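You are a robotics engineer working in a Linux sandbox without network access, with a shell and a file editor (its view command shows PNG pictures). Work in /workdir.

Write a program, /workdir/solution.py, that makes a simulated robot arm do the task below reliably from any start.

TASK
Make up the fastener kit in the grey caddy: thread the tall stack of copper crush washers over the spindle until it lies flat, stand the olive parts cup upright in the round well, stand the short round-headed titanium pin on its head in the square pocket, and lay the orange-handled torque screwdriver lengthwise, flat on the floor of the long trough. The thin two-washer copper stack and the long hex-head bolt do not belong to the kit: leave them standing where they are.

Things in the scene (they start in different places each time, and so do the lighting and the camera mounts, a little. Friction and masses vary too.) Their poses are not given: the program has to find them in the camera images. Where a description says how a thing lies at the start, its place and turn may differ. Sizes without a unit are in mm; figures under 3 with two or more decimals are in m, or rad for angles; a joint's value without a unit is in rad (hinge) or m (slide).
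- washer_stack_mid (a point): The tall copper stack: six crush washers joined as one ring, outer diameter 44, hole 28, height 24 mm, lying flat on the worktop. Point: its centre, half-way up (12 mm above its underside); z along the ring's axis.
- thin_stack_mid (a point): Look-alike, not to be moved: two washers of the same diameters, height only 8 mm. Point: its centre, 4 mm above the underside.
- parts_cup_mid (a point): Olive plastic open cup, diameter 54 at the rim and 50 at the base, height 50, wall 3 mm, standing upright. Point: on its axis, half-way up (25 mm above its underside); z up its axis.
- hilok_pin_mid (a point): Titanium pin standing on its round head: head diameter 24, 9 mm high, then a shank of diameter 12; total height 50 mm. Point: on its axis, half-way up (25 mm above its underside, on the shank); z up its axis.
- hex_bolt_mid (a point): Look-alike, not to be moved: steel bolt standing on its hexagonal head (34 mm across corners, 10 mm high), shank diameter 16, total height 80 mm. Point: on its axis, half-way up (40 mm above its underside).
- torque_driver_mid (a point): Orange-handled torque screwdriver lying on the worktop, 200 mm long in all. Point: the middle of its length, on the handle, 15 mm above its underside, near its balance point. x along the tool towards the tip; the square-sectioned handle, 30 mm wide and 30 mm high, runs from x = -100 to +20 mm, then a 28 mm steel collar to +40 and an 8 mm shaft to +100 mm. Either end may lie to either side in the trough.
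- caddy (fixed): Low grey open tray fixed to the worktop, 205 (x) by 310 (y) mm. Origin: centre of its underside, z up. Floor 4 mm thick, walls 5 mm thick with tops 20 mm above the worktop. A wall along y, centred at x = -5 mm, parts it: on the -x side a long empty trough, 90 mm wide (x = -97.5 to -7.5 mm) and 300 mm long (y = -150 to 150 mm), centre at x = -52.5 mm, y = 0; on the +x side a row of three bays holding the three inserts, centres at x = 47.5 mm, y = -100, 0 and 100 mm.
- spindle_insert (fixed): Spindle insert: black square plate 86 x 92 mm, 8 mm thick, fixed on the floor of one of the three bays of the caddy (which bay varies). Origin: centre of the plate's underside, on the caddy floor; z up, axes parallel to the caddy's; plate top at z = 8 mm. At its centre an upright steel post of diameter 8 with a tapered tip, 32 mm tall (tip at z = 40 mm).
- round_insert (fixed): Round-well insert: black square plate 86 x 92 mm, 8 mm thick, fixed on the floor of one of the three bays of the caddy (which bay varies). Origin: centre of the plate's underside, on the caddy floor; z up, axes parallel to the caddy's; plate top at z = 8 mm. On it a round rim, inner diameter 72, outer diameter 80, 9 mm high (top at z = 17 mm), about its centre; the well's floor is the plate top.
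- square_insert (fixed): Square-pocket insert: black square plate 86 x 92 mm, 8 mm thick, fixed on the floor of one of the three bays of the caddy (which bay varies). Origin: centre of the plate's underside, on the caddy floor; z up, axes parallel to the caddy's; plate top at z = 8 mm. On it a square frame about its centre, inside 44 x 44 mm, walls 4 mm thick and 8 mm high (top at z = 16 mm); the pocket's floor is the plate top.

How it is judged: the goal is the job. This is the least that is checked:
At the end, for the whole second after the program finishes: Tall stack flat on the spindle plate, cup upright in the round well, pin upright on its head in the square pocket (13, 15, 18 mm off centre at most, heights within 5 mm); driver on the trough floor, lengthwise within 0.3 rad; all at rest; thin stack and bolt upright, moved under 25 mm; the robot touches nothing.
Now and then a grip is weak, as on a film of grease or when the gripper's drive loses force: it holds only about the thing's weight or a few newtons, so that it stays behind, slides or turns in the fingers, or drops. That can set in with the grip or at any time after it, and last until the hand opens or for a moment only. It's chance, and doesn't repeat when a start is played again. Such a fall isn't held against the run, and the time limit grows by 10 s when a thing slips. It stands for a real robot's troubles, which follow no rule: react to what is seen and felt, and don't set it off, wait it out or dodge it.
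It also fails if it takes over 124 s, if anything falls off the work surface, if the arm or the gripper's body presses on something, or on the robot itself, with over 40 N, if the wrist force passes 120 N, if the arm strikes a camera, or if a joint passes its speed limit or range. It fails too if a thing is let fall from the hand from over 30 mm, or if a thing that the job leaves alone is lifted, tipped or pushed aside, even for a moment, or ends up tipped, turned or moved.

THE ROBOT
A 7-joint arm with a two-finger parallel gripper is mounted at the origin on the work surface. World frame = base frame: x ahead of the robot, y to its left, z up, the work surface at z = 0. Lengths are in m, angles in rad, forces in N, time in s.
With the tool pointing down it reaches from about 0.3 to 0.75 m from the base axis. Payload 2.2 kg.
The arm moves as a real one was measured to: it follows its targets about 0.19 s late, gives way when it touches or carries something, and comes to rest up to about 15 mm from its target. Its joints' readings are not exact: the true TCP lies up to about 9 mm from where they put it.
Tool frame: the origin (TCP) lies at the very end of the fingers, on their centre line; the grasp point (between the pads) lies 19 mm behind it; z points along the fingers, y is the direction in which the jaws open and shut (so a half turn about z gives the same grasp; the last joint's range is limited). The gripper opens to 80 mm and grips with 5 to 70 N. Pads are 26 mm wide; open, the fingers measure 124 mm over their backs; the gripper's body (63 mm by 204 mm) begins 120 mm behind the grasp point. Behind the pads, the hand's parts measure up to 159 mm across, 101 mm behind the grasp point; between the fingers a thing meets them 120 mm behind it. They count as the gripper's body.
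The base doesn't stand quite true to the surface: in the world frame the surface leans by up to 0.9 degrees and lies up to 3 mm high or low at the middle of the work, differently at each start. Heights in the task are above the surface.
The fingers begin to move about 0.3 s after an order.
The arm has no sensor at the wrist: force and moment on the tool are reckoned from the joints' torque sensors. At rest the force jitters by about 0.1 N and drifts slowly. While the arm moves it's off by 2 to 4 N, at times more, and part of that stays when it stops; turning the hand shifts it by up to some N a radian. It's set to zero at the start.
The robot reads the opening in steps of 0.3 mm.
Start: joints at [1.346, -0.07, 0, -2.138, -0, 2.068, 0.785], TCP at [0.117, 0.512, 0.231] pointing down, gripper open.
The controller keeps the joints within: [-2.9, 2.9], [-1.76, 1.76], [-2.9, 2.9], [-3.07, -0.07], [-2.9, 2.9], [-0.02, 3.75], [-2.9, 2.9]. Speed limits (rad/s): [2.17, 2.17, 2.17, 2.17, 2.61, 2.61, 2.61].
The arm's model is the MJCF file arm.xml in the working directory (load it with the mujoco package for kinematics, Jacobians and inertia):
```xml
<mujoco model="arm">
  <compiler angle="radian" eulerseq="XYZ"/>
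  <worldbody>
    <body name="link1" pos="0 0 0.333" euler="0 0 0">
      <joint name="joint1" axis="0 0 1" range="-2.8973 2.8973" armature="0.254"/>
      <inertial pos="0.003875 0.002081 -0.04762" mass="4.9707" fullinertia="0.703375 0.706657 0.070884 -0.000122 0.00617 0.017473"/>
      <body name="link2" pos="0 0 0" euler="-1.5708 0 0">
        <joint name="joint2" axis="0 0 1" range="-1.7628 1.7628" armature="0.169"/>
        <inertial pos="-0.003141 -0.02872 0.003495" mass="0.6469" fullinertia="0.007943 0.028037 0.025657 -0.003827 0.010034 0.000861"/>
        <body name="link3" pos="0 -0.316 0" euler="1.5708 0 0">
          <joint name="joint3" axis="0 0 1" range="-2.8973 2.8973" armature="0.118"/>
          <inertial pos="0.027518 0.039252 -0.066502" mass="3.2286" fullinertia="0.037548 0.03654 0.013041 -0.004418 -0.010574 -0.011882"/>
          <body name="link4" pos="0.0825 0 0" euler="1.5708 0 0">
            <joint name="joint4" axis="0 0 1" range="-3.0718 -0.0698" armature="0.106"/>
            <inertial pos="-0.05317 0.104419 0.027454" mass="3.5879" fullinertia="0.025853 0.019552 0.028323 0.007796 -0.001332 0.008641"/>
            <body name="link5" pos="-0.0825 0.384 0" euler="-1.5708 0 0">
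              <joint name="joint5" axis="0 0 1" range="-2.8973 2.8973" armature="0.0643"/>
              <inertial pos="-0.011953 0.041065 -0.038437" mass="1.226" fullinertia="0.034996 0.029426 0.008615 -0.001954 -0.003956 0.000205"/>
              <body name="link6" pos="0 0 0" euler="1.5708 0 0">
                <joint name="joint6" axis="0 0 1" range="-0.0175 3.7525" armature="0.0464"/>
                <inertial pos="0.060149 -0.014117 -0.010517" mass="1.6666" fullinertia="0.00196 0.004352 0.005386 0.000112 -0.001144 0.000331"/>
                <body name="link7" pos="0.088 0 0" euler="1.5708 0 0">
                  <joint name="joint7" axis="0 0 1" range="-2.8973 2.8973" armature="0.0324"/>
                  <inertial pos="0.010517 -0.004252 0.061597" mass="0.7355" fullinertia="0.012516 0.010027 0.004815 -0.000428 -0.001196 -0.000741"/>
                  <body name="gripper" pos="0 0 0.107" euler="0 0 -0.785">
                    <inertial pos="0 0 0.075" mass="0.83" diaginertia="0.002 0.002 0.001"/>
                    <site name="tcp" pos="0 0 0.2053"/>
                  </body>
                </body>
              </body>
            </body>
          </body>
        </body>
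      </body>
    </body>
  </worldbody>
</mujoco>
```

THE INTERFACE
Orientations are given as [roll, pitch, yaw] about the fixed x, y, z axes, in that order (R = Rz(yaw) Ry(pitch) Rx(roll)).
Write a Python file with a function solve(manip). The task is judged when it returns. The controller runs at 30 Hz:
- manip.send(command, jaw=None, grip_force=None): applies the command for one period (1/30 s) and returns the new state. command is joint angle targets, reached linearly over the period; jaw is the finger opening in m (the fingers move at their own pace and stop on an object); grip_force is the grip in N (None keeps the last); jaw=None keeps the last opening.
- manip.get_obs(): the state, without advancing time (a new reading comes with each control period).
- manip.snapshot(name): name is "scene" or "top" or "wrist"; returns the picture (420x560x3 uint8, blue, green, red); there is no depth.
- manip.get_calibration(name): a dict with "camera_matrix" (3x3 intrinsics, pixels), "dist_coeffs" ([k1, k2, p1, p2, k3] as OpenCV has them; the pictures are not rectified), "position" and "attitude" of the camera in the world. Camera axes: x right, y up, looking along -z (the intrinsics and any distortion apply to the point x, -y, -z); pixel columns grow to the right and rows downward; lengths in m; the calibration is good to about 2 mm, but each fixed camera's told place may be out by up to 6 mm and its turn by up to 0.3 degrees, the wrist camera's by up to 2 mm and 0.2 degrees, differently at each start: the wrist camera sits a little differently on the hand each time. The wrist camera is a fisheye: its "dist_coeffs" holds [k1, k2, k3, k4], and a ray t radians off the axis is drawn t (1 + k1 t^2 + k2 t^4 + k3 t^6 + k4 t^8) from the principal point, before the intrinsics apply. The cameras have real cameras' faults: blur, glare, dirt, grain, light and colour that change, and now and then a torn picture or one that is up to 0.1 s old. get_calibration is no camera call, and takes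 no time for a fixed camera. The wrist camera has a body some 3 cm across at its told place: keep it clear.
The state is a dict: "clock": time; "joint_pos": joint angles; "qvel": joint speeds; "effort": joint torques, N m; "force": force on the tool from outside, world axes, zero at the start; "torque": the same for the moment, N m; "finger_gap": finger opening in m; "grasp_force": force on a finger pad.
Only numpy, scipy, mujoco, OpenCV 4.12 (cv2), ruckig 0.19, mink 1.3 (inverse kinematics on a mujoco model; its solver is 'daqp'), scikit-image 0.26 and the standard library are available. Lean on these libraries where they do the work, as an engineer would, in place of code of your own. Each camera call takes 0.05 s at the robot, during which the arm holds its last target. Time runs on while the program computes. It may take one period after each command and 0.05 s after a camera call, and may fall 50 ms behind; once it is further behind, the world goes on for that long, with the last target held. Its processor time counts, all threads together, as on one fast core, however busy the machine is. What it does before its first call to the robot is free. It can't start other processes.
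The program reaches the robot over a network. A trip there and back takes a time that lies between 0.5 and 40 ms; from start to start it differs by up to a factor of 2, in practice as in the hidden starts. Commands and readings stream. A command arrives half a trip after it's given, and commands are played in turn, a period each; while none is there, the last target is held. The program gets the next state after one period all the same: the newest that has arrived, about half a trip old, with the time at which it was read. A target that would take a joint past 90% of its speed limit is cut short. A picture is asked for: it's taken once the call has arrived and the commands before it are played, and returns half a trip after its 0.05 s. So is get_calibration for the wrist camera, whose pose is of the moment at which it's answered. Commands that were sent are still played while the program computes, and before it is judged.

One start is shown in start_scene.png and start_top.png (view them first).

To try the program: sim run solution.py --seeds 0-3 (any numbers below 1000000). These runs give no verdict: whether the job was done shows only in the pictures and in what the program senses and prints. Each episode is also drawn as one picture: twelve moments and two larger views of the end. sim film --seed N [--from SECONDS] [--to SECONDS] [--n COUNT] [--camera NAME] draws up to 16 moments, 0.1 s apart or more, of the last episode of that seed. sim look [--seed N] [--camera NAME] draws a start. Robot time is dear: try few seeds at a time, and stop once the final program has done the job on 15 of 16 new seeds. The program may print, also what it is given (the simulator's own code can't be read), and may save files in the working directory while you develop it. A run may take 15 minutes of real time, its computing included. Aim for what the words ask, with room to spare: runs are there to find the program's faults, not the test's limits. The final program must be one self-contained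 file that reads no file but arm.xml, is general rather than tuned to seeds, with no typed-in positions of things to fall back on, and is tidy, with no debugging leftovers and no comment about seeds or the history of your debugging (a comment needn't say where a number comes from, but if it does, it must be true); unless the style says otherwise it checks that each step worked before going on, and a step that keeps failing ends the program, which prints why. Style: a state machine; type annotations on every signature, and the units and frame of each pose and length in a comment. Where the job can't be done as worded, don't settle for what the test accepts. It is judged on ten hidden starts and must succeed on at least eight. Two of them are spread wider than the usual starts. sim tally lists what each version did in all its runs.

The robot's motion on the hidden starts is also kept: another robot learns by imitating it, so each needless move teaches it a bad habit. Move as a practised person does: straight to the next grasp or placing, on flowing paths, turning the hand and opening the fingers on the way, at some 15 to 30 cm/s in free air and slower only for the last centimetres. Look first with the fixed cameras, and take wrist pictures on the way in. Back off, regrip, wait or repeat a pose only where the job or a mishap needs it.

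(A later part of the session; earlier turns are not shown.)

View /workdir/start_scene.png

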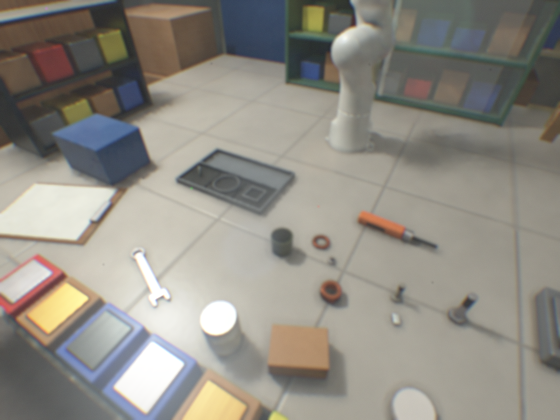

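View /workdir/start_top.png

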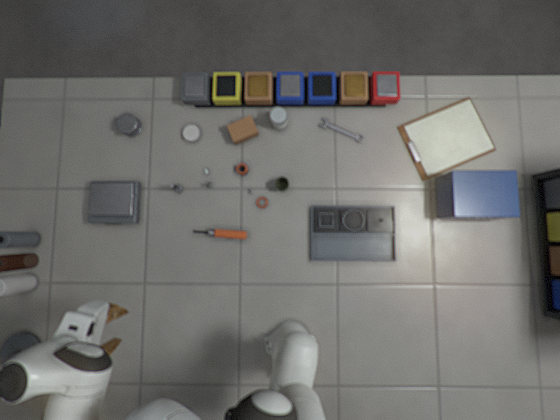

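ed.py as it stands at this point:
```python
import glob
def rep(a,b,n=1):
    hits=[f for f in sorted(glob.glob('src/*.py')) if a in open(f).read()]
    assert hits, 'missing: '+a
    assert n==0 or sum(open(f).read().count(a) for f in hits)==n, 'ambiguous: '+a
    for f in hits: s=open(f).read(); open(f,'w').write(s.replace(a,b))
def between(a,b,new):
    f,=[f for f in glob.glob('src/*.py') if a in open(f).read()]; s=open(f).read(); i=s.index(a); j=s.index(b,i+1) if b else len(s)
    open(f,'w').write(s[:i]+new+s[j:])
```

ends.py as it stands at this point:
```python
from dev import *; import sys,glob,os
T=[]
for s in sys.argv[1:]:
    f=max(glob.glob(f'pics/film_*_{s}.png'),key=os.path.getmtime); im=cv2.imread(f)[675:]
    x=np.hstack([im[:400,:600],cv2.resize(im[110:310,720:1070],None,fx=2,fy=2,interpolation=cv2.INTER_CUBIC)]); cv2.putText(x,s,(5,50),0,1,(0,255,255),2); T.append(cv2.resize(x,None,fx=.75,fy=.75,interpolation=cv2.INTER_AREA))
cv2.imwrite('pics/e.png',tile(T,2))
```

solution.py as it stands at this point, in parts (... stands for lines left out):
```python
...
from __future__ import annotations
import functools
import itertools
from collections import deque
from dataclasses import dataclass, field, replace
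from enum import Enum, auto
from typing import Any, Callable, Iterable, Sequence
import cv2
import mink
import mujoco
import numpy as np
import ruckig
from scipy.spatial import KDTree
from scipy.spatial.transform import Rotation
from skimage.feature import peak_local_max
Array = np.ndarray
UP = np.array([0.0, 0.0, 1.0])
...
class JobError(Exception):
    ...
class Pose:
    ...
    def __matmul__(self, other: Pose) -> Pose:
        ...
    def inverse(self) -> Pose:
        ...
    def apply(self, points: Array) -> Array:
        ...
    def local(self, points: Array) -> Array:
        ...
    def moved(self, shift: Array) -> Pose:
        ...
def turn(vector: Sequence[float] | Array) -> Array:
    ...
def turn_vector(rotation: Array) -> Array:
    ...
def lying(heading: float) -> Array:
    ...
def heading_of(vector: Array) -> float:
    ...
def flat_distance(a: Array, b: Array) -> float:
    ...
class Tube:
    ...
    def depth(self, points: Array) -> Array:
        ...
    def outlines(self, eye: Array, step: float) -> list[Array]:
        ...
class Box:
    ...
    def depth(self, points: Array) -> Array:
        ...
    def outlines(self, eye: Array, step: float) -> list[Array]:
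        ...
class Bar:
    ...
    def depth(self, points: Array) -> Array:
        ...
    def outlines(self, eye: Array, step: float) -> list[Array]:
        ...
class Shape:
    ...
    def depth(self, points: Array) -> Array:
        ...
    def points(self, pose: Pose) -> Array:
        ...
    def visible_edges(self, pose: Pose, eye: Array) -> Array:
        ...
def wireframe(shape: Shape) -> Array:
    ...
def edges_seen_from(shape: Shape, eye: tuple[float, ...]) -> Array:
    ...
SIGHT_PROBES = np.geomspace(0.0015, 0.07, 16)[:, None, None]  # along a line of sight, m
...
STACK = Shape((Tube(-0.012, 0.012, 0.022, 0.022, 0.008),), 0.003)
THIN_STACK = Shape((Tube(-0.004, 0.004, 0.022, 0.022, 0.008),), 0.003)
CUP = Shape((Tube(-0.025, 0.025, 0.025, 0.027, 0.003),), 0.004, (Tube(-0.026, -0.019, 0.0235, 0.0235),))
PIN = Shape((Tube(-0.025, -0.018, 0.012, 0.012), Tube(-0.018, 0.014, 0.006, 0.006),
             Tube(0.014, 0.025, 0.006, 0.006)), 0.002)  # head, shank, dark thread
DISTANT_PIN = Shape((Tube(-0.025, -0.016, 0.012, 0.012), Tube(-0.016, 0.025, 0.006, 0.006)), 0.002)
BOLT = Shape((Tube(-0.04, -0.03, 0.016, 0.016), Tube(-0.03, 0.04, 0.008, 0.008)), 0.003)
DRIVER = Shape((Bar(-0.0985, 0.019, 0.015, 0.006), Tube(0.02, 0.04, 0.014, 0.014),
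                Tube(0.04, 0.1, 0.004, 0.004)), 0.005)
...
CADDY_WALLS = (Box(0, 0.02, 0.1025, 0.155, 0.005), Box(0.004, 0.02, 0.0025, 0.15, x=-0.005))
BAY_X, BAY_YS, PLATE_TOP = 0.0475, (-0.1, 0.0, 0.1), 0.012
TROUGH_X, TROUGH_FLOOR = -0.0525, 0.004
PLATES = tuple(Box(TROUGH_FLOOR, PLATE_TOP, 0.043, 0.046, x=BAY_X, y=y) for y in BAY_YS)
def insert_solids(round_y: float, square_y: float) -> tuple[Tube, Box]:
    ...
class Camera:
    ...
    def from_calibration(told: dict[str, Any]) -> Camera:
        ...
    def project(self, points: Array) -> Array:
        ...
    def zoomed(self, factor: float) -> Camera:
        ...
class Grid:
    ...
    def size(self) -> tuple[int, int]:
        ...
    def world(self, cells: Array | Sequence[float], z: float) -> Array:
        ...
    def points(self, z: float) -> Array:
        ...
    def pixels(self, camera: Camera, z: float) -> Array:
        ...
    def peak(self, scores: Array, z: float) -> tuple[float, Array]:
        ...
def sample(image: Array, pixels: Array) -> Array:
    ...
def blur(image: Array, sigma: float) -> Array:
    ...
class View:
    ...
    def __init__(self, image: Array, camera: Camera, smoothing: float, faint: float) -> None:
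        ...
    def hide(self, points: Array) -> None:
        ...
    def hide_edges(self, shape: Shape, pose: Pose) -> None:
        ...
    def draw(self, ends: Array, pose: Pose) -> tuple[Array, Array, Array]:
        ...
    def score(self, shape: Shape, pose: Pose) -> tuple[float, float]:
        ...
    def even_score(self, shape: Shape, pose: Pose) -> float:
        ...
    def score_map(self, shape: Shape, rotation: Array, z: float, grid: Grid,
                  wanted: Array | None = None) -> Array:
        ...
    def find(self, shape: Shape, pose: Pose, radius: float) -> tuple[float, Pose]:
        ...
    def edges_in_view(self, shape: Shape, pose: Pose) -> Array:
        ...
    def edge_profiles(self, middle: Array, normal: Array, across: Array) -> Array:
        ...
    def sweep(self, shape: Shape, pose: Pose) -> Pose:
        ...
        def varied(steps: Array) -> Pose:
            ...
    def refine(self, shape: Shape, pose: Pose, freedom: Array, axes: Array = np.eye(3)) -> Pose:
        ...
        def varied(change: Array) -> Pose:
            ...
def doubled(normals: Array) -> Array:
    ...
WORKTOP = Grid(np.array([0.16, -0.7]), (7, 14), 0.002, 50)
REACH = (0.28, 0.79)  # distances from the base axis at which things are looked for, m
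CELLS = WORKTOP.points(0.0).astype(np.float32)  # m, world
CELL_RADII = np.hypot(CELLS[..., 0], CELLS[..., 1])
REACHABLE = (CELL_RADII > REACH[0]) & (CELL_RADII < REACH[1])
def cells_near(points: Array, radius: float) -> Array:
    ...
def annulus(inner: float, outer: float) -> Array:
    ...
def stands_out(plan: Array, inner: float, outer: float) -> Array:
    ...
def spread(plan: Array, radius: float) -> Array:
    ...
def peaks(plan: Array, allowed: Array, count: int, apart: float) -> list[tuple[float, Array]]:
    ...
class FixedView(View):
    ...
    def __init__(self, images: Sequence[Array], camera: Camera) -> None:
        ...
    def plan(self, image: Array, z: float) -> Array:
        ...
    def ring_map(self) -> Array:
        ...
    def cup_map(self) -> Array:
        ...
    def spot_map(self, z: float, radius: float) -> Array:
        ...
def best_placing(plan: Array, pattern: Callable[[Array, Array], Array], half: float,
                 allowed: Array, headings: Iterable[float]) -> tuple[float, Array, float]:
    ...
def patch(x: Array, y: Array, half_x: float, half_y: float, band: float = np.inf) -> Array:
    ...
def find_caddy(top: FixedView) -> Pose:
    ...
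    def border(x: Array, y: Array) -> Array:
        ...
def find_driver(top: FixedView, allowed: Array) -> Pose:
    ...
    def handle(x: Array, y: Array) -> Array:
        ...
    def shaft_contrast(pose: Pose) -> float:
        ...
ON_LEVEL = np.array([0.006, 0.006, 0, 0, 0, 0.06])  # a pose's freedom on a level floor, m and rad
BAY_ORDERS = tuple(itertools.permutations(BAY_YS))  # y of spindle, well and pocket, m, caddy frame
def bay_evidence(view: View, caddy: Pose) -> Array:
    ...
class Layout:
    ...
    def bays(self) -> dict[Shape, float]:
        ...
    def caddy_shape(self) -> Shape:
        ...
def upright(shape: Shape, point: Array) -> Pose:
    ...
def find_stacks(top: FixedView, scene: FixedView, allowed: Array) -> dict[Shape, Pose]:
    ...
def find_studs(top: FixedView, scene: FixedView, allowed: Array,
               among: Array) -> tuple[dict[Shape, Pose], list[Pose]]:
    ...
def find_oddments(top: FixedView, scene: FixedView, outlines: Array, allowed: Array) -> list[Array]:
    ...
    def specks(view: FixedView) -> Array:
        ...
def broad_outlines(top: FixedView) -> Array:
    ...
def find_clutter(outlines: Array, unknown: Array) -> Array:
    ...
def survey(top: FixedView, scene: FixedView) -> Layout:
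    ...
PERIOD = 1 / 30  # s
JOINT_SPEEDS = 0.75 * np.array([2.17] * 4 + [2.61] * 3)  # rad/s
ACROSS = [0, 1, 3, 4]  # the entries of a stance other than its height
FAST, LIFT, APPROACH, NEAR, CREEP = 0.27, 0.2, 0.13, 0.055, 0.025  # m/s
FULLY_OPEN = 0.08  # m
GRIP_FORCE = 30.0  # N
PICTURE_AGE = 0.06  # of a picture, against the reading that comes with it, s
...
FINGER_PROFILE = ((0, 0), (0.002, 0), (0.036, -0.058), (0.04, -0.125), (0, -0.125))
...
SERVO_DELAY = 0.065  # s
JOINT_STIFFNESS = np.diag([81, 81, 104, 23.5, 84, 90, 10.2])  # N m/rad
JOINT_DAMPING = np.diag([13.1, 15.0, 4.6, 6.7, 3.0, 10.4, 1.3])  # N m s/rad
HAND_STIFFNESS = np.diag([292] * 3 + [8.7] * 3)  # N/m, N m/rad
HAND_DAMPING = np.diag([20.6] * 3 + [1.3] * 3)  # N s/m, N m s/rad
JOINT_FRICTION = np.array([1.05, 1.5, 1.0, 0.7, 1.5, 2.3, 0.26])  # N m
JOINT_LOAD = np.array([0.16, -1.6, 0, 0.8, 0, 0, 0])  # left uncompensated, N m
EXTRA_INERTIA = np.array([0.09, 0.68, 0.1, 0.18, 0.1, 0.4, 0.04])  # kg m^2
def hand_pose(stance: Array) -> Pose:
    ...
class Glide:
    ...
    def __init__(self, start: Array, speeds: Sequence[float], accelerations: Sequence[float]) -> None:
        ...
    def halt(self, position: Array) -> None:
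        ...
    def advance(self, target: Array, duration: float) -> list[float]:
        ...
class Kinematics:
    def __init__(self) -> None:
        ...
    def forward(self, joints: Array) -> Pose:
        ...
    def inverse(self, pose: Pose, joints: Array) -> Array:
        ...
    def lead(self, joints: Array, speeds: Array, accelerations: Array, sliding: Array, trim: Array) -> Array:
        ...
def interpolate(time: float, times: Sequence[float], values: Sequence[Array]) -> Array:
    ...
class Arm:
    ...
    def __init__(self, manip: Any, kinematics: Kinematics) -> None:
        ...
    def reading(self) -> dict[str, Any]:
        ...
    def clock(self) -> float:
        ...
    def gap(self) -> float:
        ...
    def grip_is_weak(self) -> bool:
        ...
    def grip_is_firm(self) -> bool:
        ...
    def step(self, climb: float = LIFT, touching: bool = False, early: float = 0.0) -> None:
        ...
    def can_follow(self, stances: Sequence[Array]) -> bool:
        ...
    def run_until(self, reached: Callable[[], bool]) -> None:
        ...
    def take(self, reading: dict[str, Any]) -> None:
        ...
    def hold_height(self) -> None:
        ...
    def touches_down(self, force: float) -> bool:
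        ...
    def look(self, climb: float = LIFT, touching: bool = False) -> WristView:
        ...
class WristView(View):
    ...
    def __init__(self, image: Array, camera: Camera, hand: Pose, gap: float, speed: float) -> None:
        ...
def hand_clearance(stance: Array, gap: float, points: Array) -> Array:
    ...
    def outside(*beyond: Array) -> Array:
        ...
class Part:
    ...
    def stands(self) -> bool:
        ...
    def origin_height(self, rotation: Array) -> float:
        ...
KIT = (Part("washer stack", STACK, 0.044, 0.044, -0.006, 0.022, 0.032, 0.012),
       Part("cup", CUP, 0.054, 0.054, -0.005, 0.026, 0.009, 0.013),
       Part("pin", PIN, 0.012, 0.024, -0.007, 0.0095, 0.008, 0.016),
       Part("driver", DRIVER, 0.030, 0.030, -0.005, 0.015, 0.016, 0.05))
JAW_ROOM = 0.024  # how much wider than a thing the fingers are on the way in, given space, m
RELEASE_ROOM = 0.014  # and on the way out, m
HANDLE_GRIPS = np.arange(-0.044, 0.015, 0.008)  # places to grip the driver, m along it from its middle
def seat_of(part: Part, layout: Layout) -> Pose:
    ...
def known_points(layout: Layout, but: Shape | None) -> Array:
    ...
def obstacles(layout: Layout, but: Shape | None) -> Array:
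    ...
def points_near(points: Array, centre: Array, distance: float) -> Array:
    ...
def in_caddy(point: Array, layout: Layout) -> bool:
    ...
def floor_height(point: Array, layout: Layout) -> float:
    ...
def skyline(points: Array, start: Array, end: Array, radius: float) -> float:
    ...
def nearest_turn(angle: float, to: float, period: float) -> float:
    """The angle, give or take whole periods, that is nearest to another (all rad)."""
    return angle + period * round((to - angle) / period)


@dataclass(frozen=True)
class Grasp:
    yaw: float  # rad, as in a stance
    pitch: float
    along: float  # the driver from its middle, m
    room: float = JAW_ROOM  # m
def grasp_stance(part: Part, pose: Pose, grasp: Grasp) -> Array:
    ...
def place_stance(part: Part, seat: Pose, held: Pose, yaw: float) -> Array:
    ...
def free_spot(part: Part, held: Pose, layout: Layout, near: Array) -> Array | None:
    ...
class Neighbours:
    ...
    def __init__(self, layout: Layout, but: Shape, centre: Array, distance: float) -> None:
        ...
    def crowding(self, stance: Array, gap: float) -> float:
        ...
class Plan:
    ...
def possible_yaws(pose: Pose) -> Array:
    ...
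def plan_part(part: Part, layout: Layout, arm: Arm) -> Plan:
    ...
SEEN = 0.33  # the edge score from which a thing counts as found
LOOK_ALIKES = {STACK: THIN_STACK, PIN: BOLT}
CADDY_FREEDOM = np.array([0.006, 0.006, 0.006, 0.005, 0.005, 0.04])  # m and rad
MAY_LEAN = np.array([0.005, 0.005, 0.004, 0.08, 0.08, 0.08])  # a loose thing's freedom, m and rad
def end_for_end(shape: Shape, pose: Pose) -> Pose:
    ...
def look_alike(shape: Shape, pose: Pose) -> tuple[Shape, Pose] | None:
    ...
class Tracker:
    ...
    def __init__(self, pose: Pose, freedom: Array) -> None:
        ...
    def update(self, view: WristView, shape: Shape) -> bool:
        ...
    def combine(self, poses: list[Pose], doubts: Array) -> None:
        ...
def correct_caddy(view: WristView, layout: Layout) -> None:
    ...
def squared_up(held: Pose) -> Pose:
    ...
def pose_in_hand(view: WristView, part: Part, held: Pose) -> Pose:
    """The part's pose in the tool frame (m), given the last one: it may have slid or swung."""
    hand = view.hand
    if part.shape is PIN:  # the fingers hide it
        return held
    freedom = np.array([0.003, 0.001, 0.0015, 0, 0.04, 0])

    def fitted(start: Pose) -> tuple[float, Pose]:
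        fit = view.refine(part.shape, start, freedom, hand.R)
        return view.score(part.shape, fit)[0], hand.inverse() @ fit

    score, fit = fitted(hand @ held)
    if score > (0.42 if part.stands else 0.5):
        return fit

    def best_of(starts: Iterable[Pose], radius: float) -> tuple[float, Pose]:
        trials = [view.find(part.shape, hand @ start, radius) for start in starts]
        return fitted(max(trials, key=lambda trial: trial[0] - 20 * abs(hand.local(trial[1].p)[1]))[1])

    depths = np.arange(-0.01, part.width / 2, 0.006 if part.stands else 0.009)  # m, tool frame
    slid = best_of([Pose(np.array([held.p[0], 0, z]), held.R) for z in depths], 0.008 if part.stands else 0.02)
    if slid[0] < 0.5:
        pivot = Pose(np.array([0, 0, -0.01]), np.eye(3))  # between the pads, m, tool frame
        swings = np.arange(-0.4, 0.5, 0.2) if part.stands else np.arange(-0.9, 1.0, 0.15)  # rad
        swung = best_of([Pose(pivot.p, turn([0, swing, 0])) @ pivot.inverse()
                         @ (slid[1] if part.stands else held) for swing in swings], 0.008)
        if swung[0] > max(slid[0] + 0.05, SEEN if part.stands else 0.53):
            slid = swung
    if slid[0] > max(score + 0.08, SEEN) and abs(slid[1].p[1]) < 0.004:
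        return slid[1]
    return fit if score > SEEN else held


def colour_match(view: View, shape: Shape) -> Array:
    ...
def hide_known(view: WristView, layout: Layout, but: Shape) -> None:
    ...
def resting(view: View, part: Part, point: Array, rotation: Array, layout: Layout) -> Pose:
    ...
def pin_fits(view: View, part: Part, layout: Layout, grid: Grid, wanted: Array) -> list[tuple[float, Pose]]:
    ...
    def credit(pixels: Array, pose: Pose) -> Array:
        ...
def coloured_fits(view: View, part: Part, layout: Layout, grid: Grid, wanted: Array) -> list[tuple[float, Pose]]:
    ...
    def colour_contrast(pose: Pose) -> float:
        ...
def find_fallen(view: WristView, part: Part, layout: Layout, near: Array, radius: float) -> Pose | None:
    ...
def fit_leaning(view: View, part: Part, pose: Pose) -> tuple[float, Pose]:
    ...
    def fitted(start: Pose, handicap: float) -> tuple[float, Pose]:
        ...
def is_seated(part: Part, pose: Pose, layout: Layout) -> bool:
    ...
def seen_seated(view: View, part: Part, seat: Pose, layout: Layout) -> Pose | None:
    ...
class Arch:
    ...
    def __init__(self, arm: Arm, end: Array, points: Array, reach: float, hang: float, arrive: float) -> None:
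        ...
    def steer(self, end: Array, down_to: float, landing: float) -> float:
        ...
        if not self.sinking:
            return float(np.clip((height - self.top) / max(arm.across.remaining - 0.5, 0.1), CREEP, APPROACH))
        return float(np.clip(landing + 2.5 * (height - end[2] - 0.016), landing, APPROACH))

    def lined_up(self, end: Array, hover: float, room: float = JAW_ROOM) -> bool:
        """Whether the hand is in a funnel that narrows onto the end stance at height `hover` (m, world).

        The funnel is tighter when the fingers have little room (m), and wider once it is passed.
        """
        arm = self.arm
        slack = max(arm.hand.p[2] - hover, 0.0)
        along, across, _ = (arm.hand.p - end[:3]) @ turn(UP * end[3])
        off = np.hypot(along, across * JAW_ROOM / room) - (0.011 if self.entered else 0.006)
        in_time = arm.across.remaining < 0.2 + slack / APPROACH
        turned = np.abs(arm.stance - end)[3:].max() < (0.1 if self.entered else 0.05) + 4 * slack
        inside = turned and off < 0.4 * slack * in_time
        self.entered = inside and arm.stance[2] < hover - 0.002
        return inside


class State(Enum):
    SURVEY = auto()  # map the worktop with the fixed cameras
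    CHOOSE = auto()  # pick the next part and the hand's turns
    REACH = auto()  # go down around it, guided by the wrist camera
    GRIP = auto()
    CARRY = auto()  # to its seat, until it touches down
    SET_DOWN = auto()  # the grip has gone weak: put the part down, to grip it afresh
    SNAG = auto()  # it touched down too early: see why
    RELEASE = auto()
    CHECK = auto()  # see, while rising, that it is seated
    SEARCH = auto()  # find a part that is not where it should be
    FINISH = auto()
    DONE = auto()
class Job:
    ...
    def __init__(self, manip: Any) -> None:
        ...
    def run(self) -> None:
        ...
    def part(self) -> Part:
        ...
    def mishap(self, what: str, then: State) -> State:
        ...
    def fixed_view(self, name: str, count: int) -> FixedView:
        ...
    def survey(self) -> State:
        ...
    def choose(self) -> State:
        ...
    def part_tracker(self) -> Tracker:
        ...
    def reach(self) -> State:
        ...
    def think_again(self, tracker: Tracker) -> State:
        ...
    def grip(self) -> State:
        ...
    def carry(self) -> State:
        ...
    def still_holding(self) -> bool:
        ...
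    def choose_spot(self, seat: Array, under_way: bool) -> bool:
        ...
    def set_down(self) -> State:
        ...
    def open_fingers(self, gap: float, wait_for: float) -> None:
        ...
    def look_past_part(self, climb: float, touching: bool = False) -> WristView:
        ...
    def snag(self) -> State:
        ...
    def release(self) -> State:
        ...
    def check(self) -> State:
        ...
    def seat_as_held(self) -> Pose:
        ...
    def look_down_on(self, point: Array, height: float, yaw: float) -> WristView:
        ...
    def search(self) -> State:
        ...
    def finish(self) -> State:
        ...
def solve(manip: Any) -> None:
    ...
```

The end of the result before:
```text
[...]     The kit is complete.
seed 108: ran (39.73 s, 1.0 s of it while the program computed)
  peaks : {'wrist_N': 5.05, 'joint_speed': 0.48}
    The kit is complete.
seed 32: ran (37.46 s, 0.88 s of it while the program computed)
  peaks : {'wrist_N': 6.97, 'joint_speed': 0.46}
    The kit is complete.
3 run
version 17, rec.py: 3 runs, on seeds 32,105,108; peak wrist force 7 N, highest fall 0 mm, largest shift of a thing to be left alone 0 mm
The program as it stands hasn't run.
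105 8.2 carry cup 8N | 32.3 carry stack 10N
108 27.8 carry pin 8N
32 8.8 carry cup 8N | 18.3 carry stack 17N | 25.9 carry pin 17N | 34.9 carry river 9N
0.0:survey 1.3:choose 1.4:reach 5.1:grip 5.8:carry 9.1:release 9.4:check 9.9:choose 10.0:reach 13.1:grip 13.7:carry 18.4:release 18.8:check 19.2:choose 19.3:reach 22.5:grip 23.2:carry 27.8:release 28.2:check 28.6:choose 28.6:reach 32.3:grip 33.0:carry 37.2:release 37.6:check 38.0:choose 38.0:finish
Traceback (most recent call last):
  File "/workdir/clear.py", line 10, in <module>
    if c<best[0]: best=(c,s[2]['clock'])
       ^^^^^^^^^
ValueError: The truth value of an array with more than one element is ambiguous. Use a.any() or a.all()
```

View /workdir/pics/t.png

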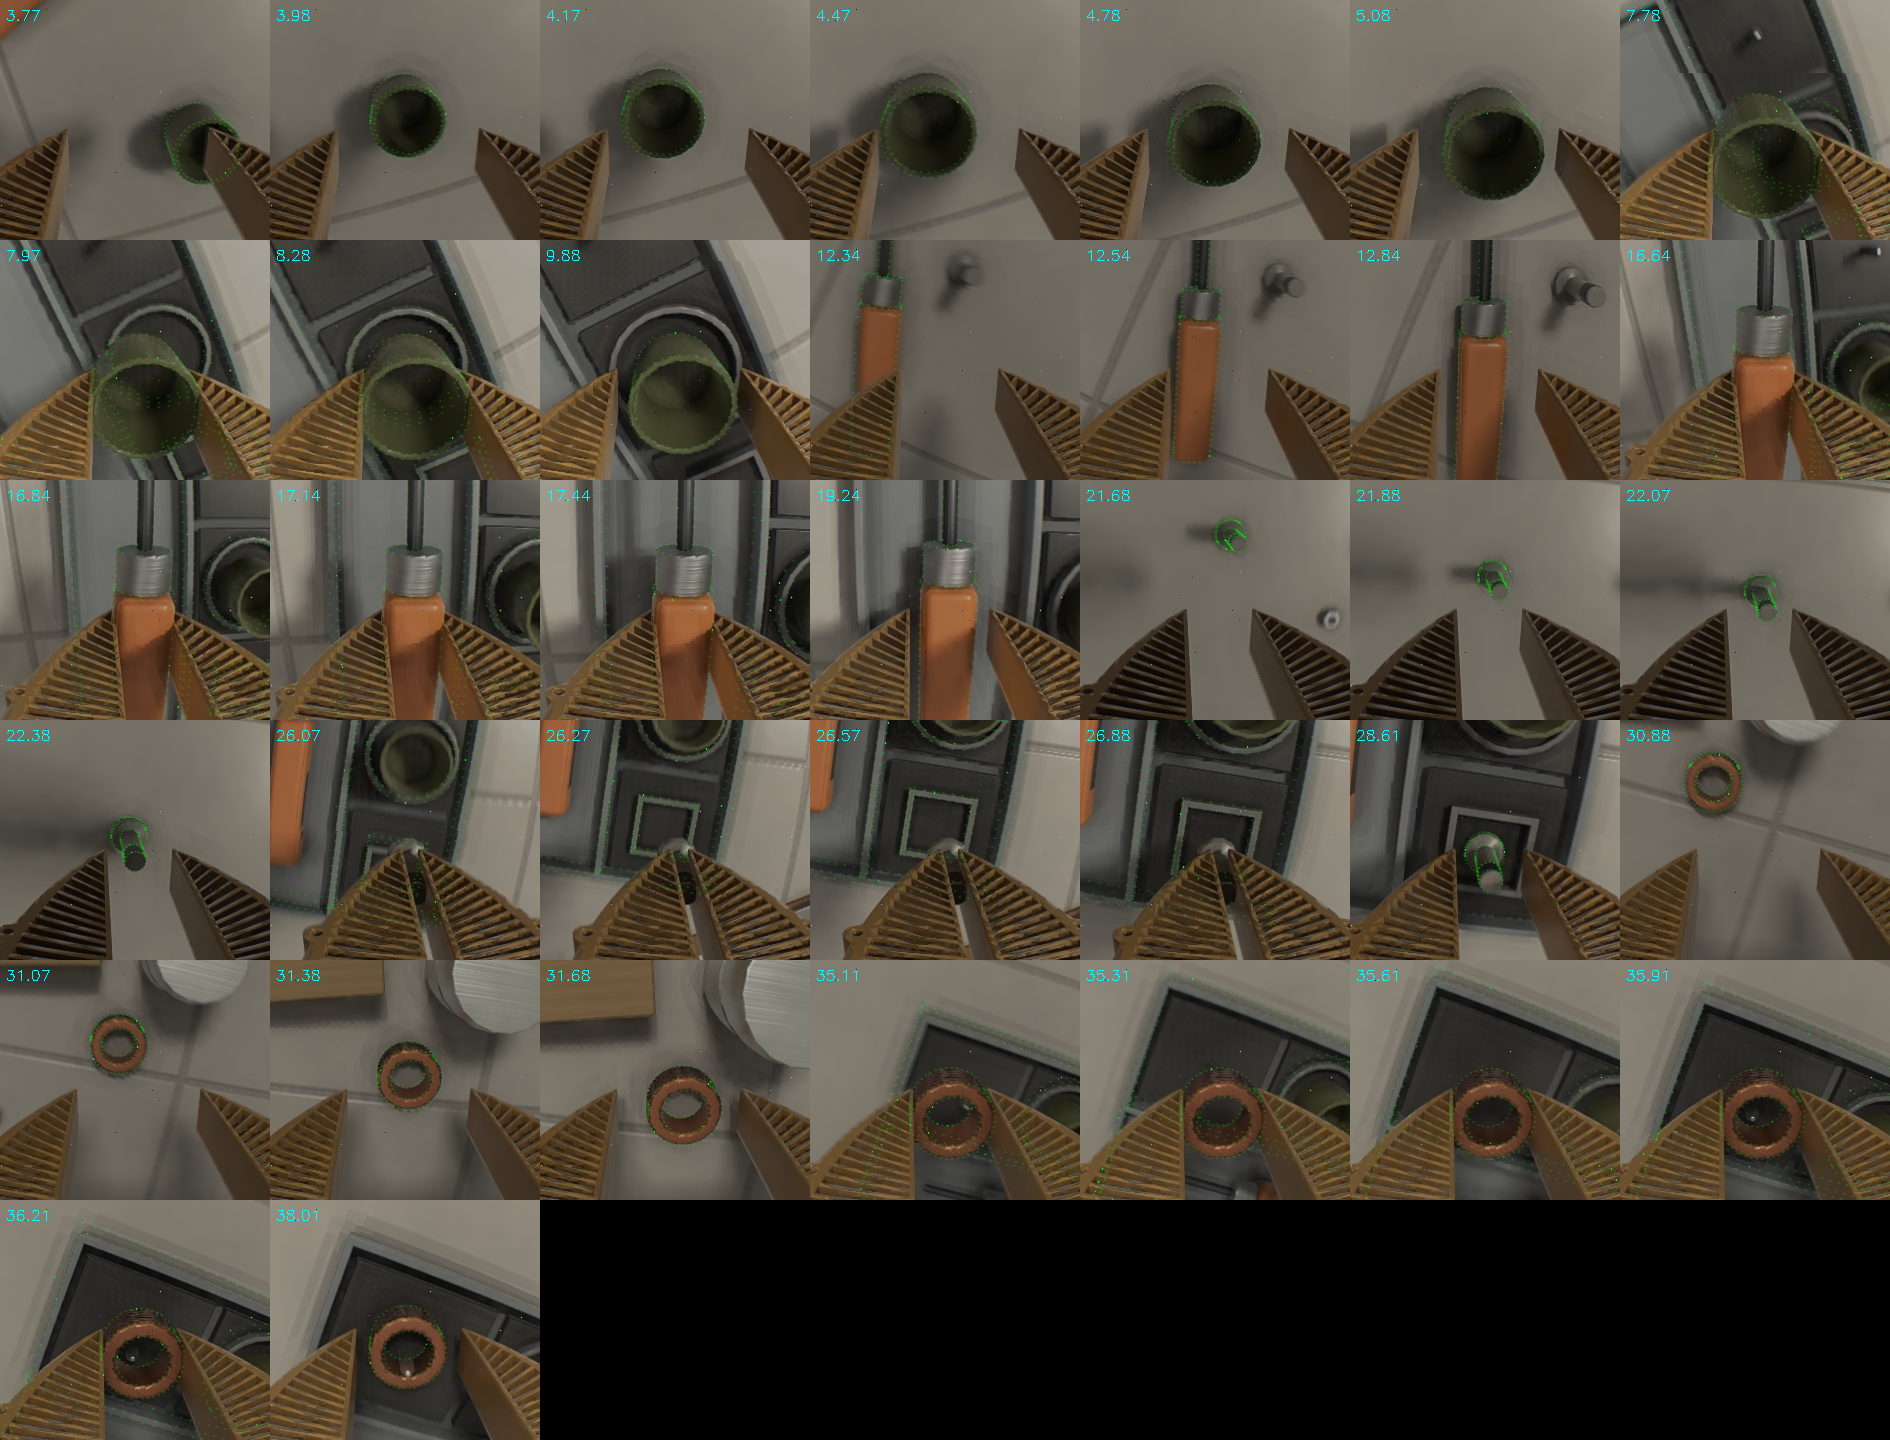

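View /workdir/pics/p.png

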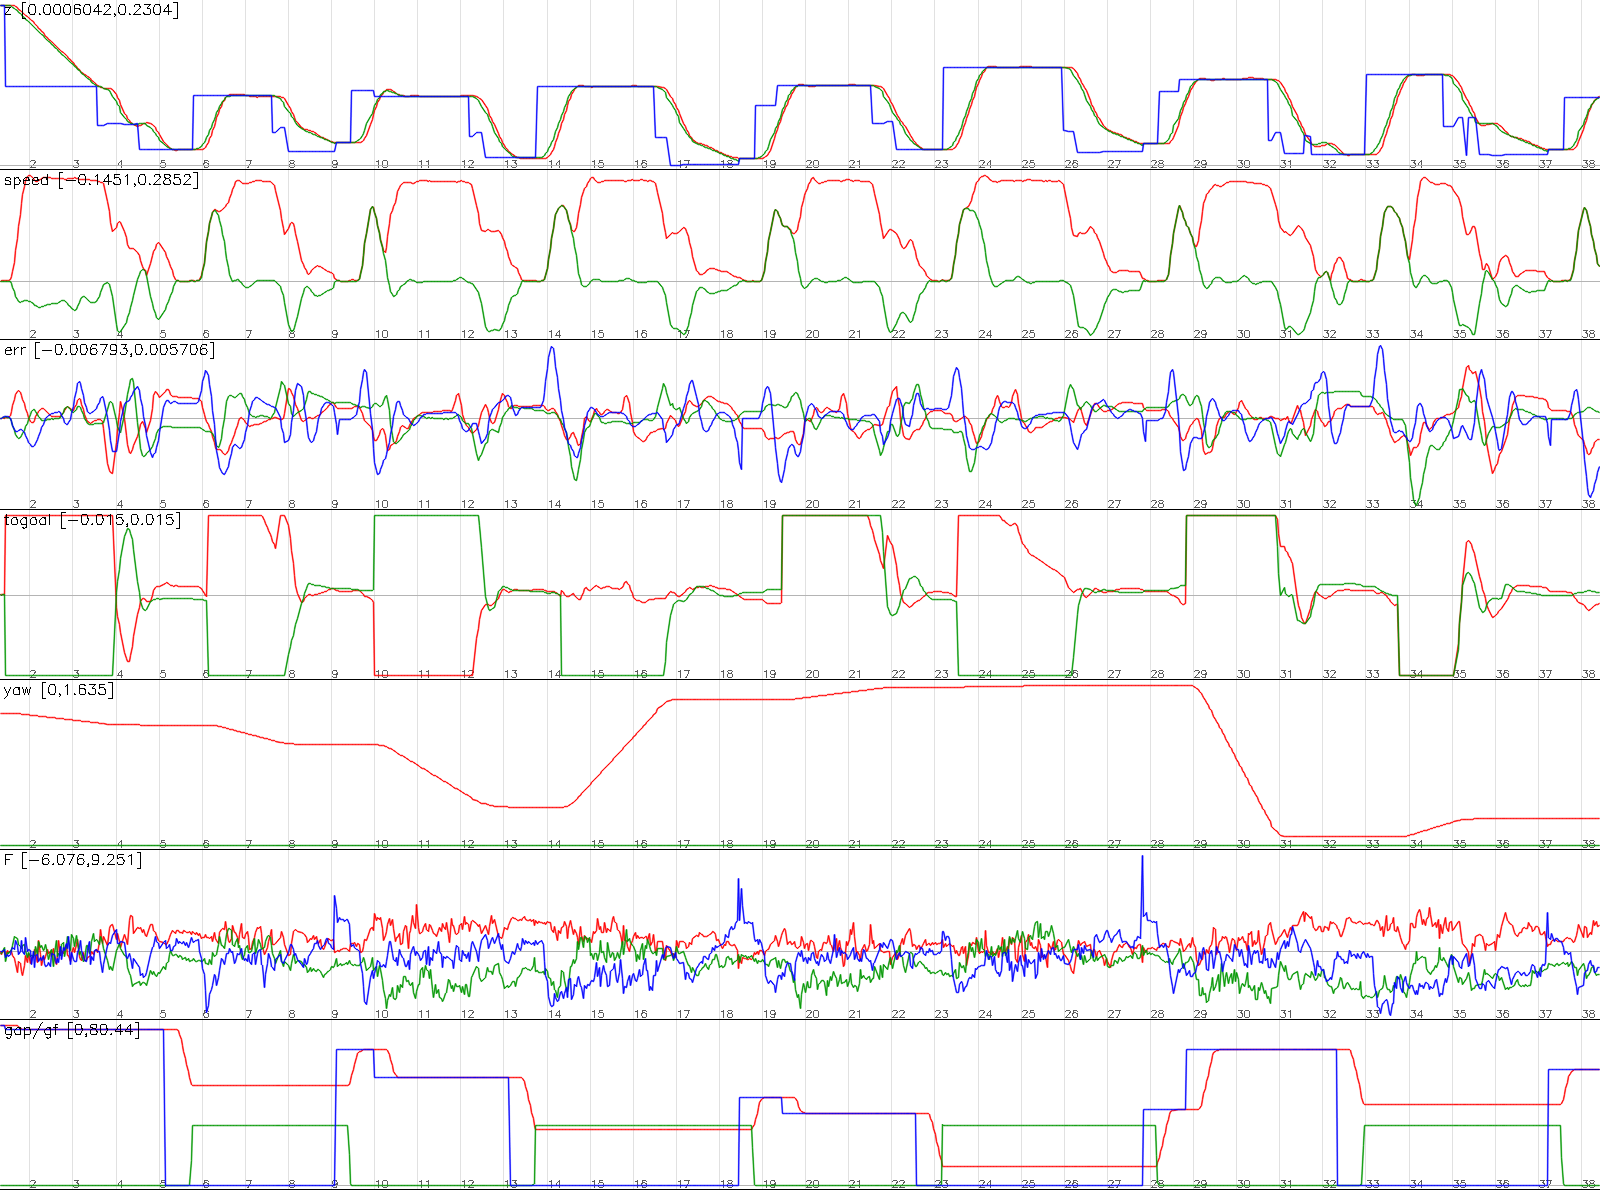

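```bash
cd /workdir && python - <<'E'
from ed import *
rep('(0.011 if self.entered else 0.006)','(0.009 if self.entered else 0.006)')
rep('self.entered = inside and arm.stance[2] < hover - 0.002','self.entered = inside and arm.goal[2] < hover - 0.005 and arm.stance[2] < hover + 0.015')
rep('and wider once it is passed.','and wider once it is entered.')
rep('    along: float  # the driver from its middle, m','    along: float  # where on the driver, m from its middle towards the tip')
rep('    room: float = JAW_ROOM  # m','    room: float = JAW_ROOM  # how much wider than the part the fingers open, m')
rep('np.array([0.003, 0.001, 0.0015, 0, 0.04, 0])\n','np.array([0.003, 0.001, 0.0015, 0, 0.04, 0])  # m and rad, tool frame\n')
E
cat src/*.py > solution.py; awk 'length>115' solution.py; md5sum solution.py
cat > fin.sh <<'E'
sim run solution.py --seeds $1-$2 | tee -a data/final_runs.txt | sed 's/(forces smoothed.*limit)//' | grep -v -e drawn -e printed; sim tally | tail -1; python ends.py $(seq $1 $2)
E
bash fin.sh 200 205
```

View /workdir/pics/e.png

```text
ca5530f0f92612ddd51f99e2dd66157a  solution.py
seed 200: ran (36.26 s, 1.4 s of it while the program computed)
  peaks : {'wrist_N': 5.89, 'joint_speed': 0.38}
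    The kit is complete.
seed 201: ran (40.84 s, 0.95 s of it while the program computed)
  peaks : {'wrist_N': 5.45, 'joint_speed': 0.44}
    The kit is complete.
seed 202: ran (34.95 s, 1.18 s of it while the program computed)
  peaks : {'wrist_N': 5.88, 'joint_speed': 0.38}
    The kit is complete.
seed 203: ran (35.3 s, 1.01 s of it while the program computed)
  peaks : {'wrist_N': 5.14, 'joint_speed': 0.35}
    The kit is complete.
seed 204: ran (37.81 s, 1.57 s of it while the program computed)
  peaks : {'wrist_N': 5.47, 'joint_speed': 0.65}
    14.6 s: the washer stack is held too weakly
    The kit is complete.
seed 205: ran (45.6 s, 1.32 s of it while the program computed)
  peaks : {'wrist_N': 3.92, 'joint_speed': 0.39}
    5.3 s: the driver is held too weakly
    The kit is complete.
6 run
version 18, solution.py as it stands: 6 runs, on seeds 200-205; peak wrist force 6 N, highest fall 0 mm, largest shift of a thing to be left alone 0 mm
```

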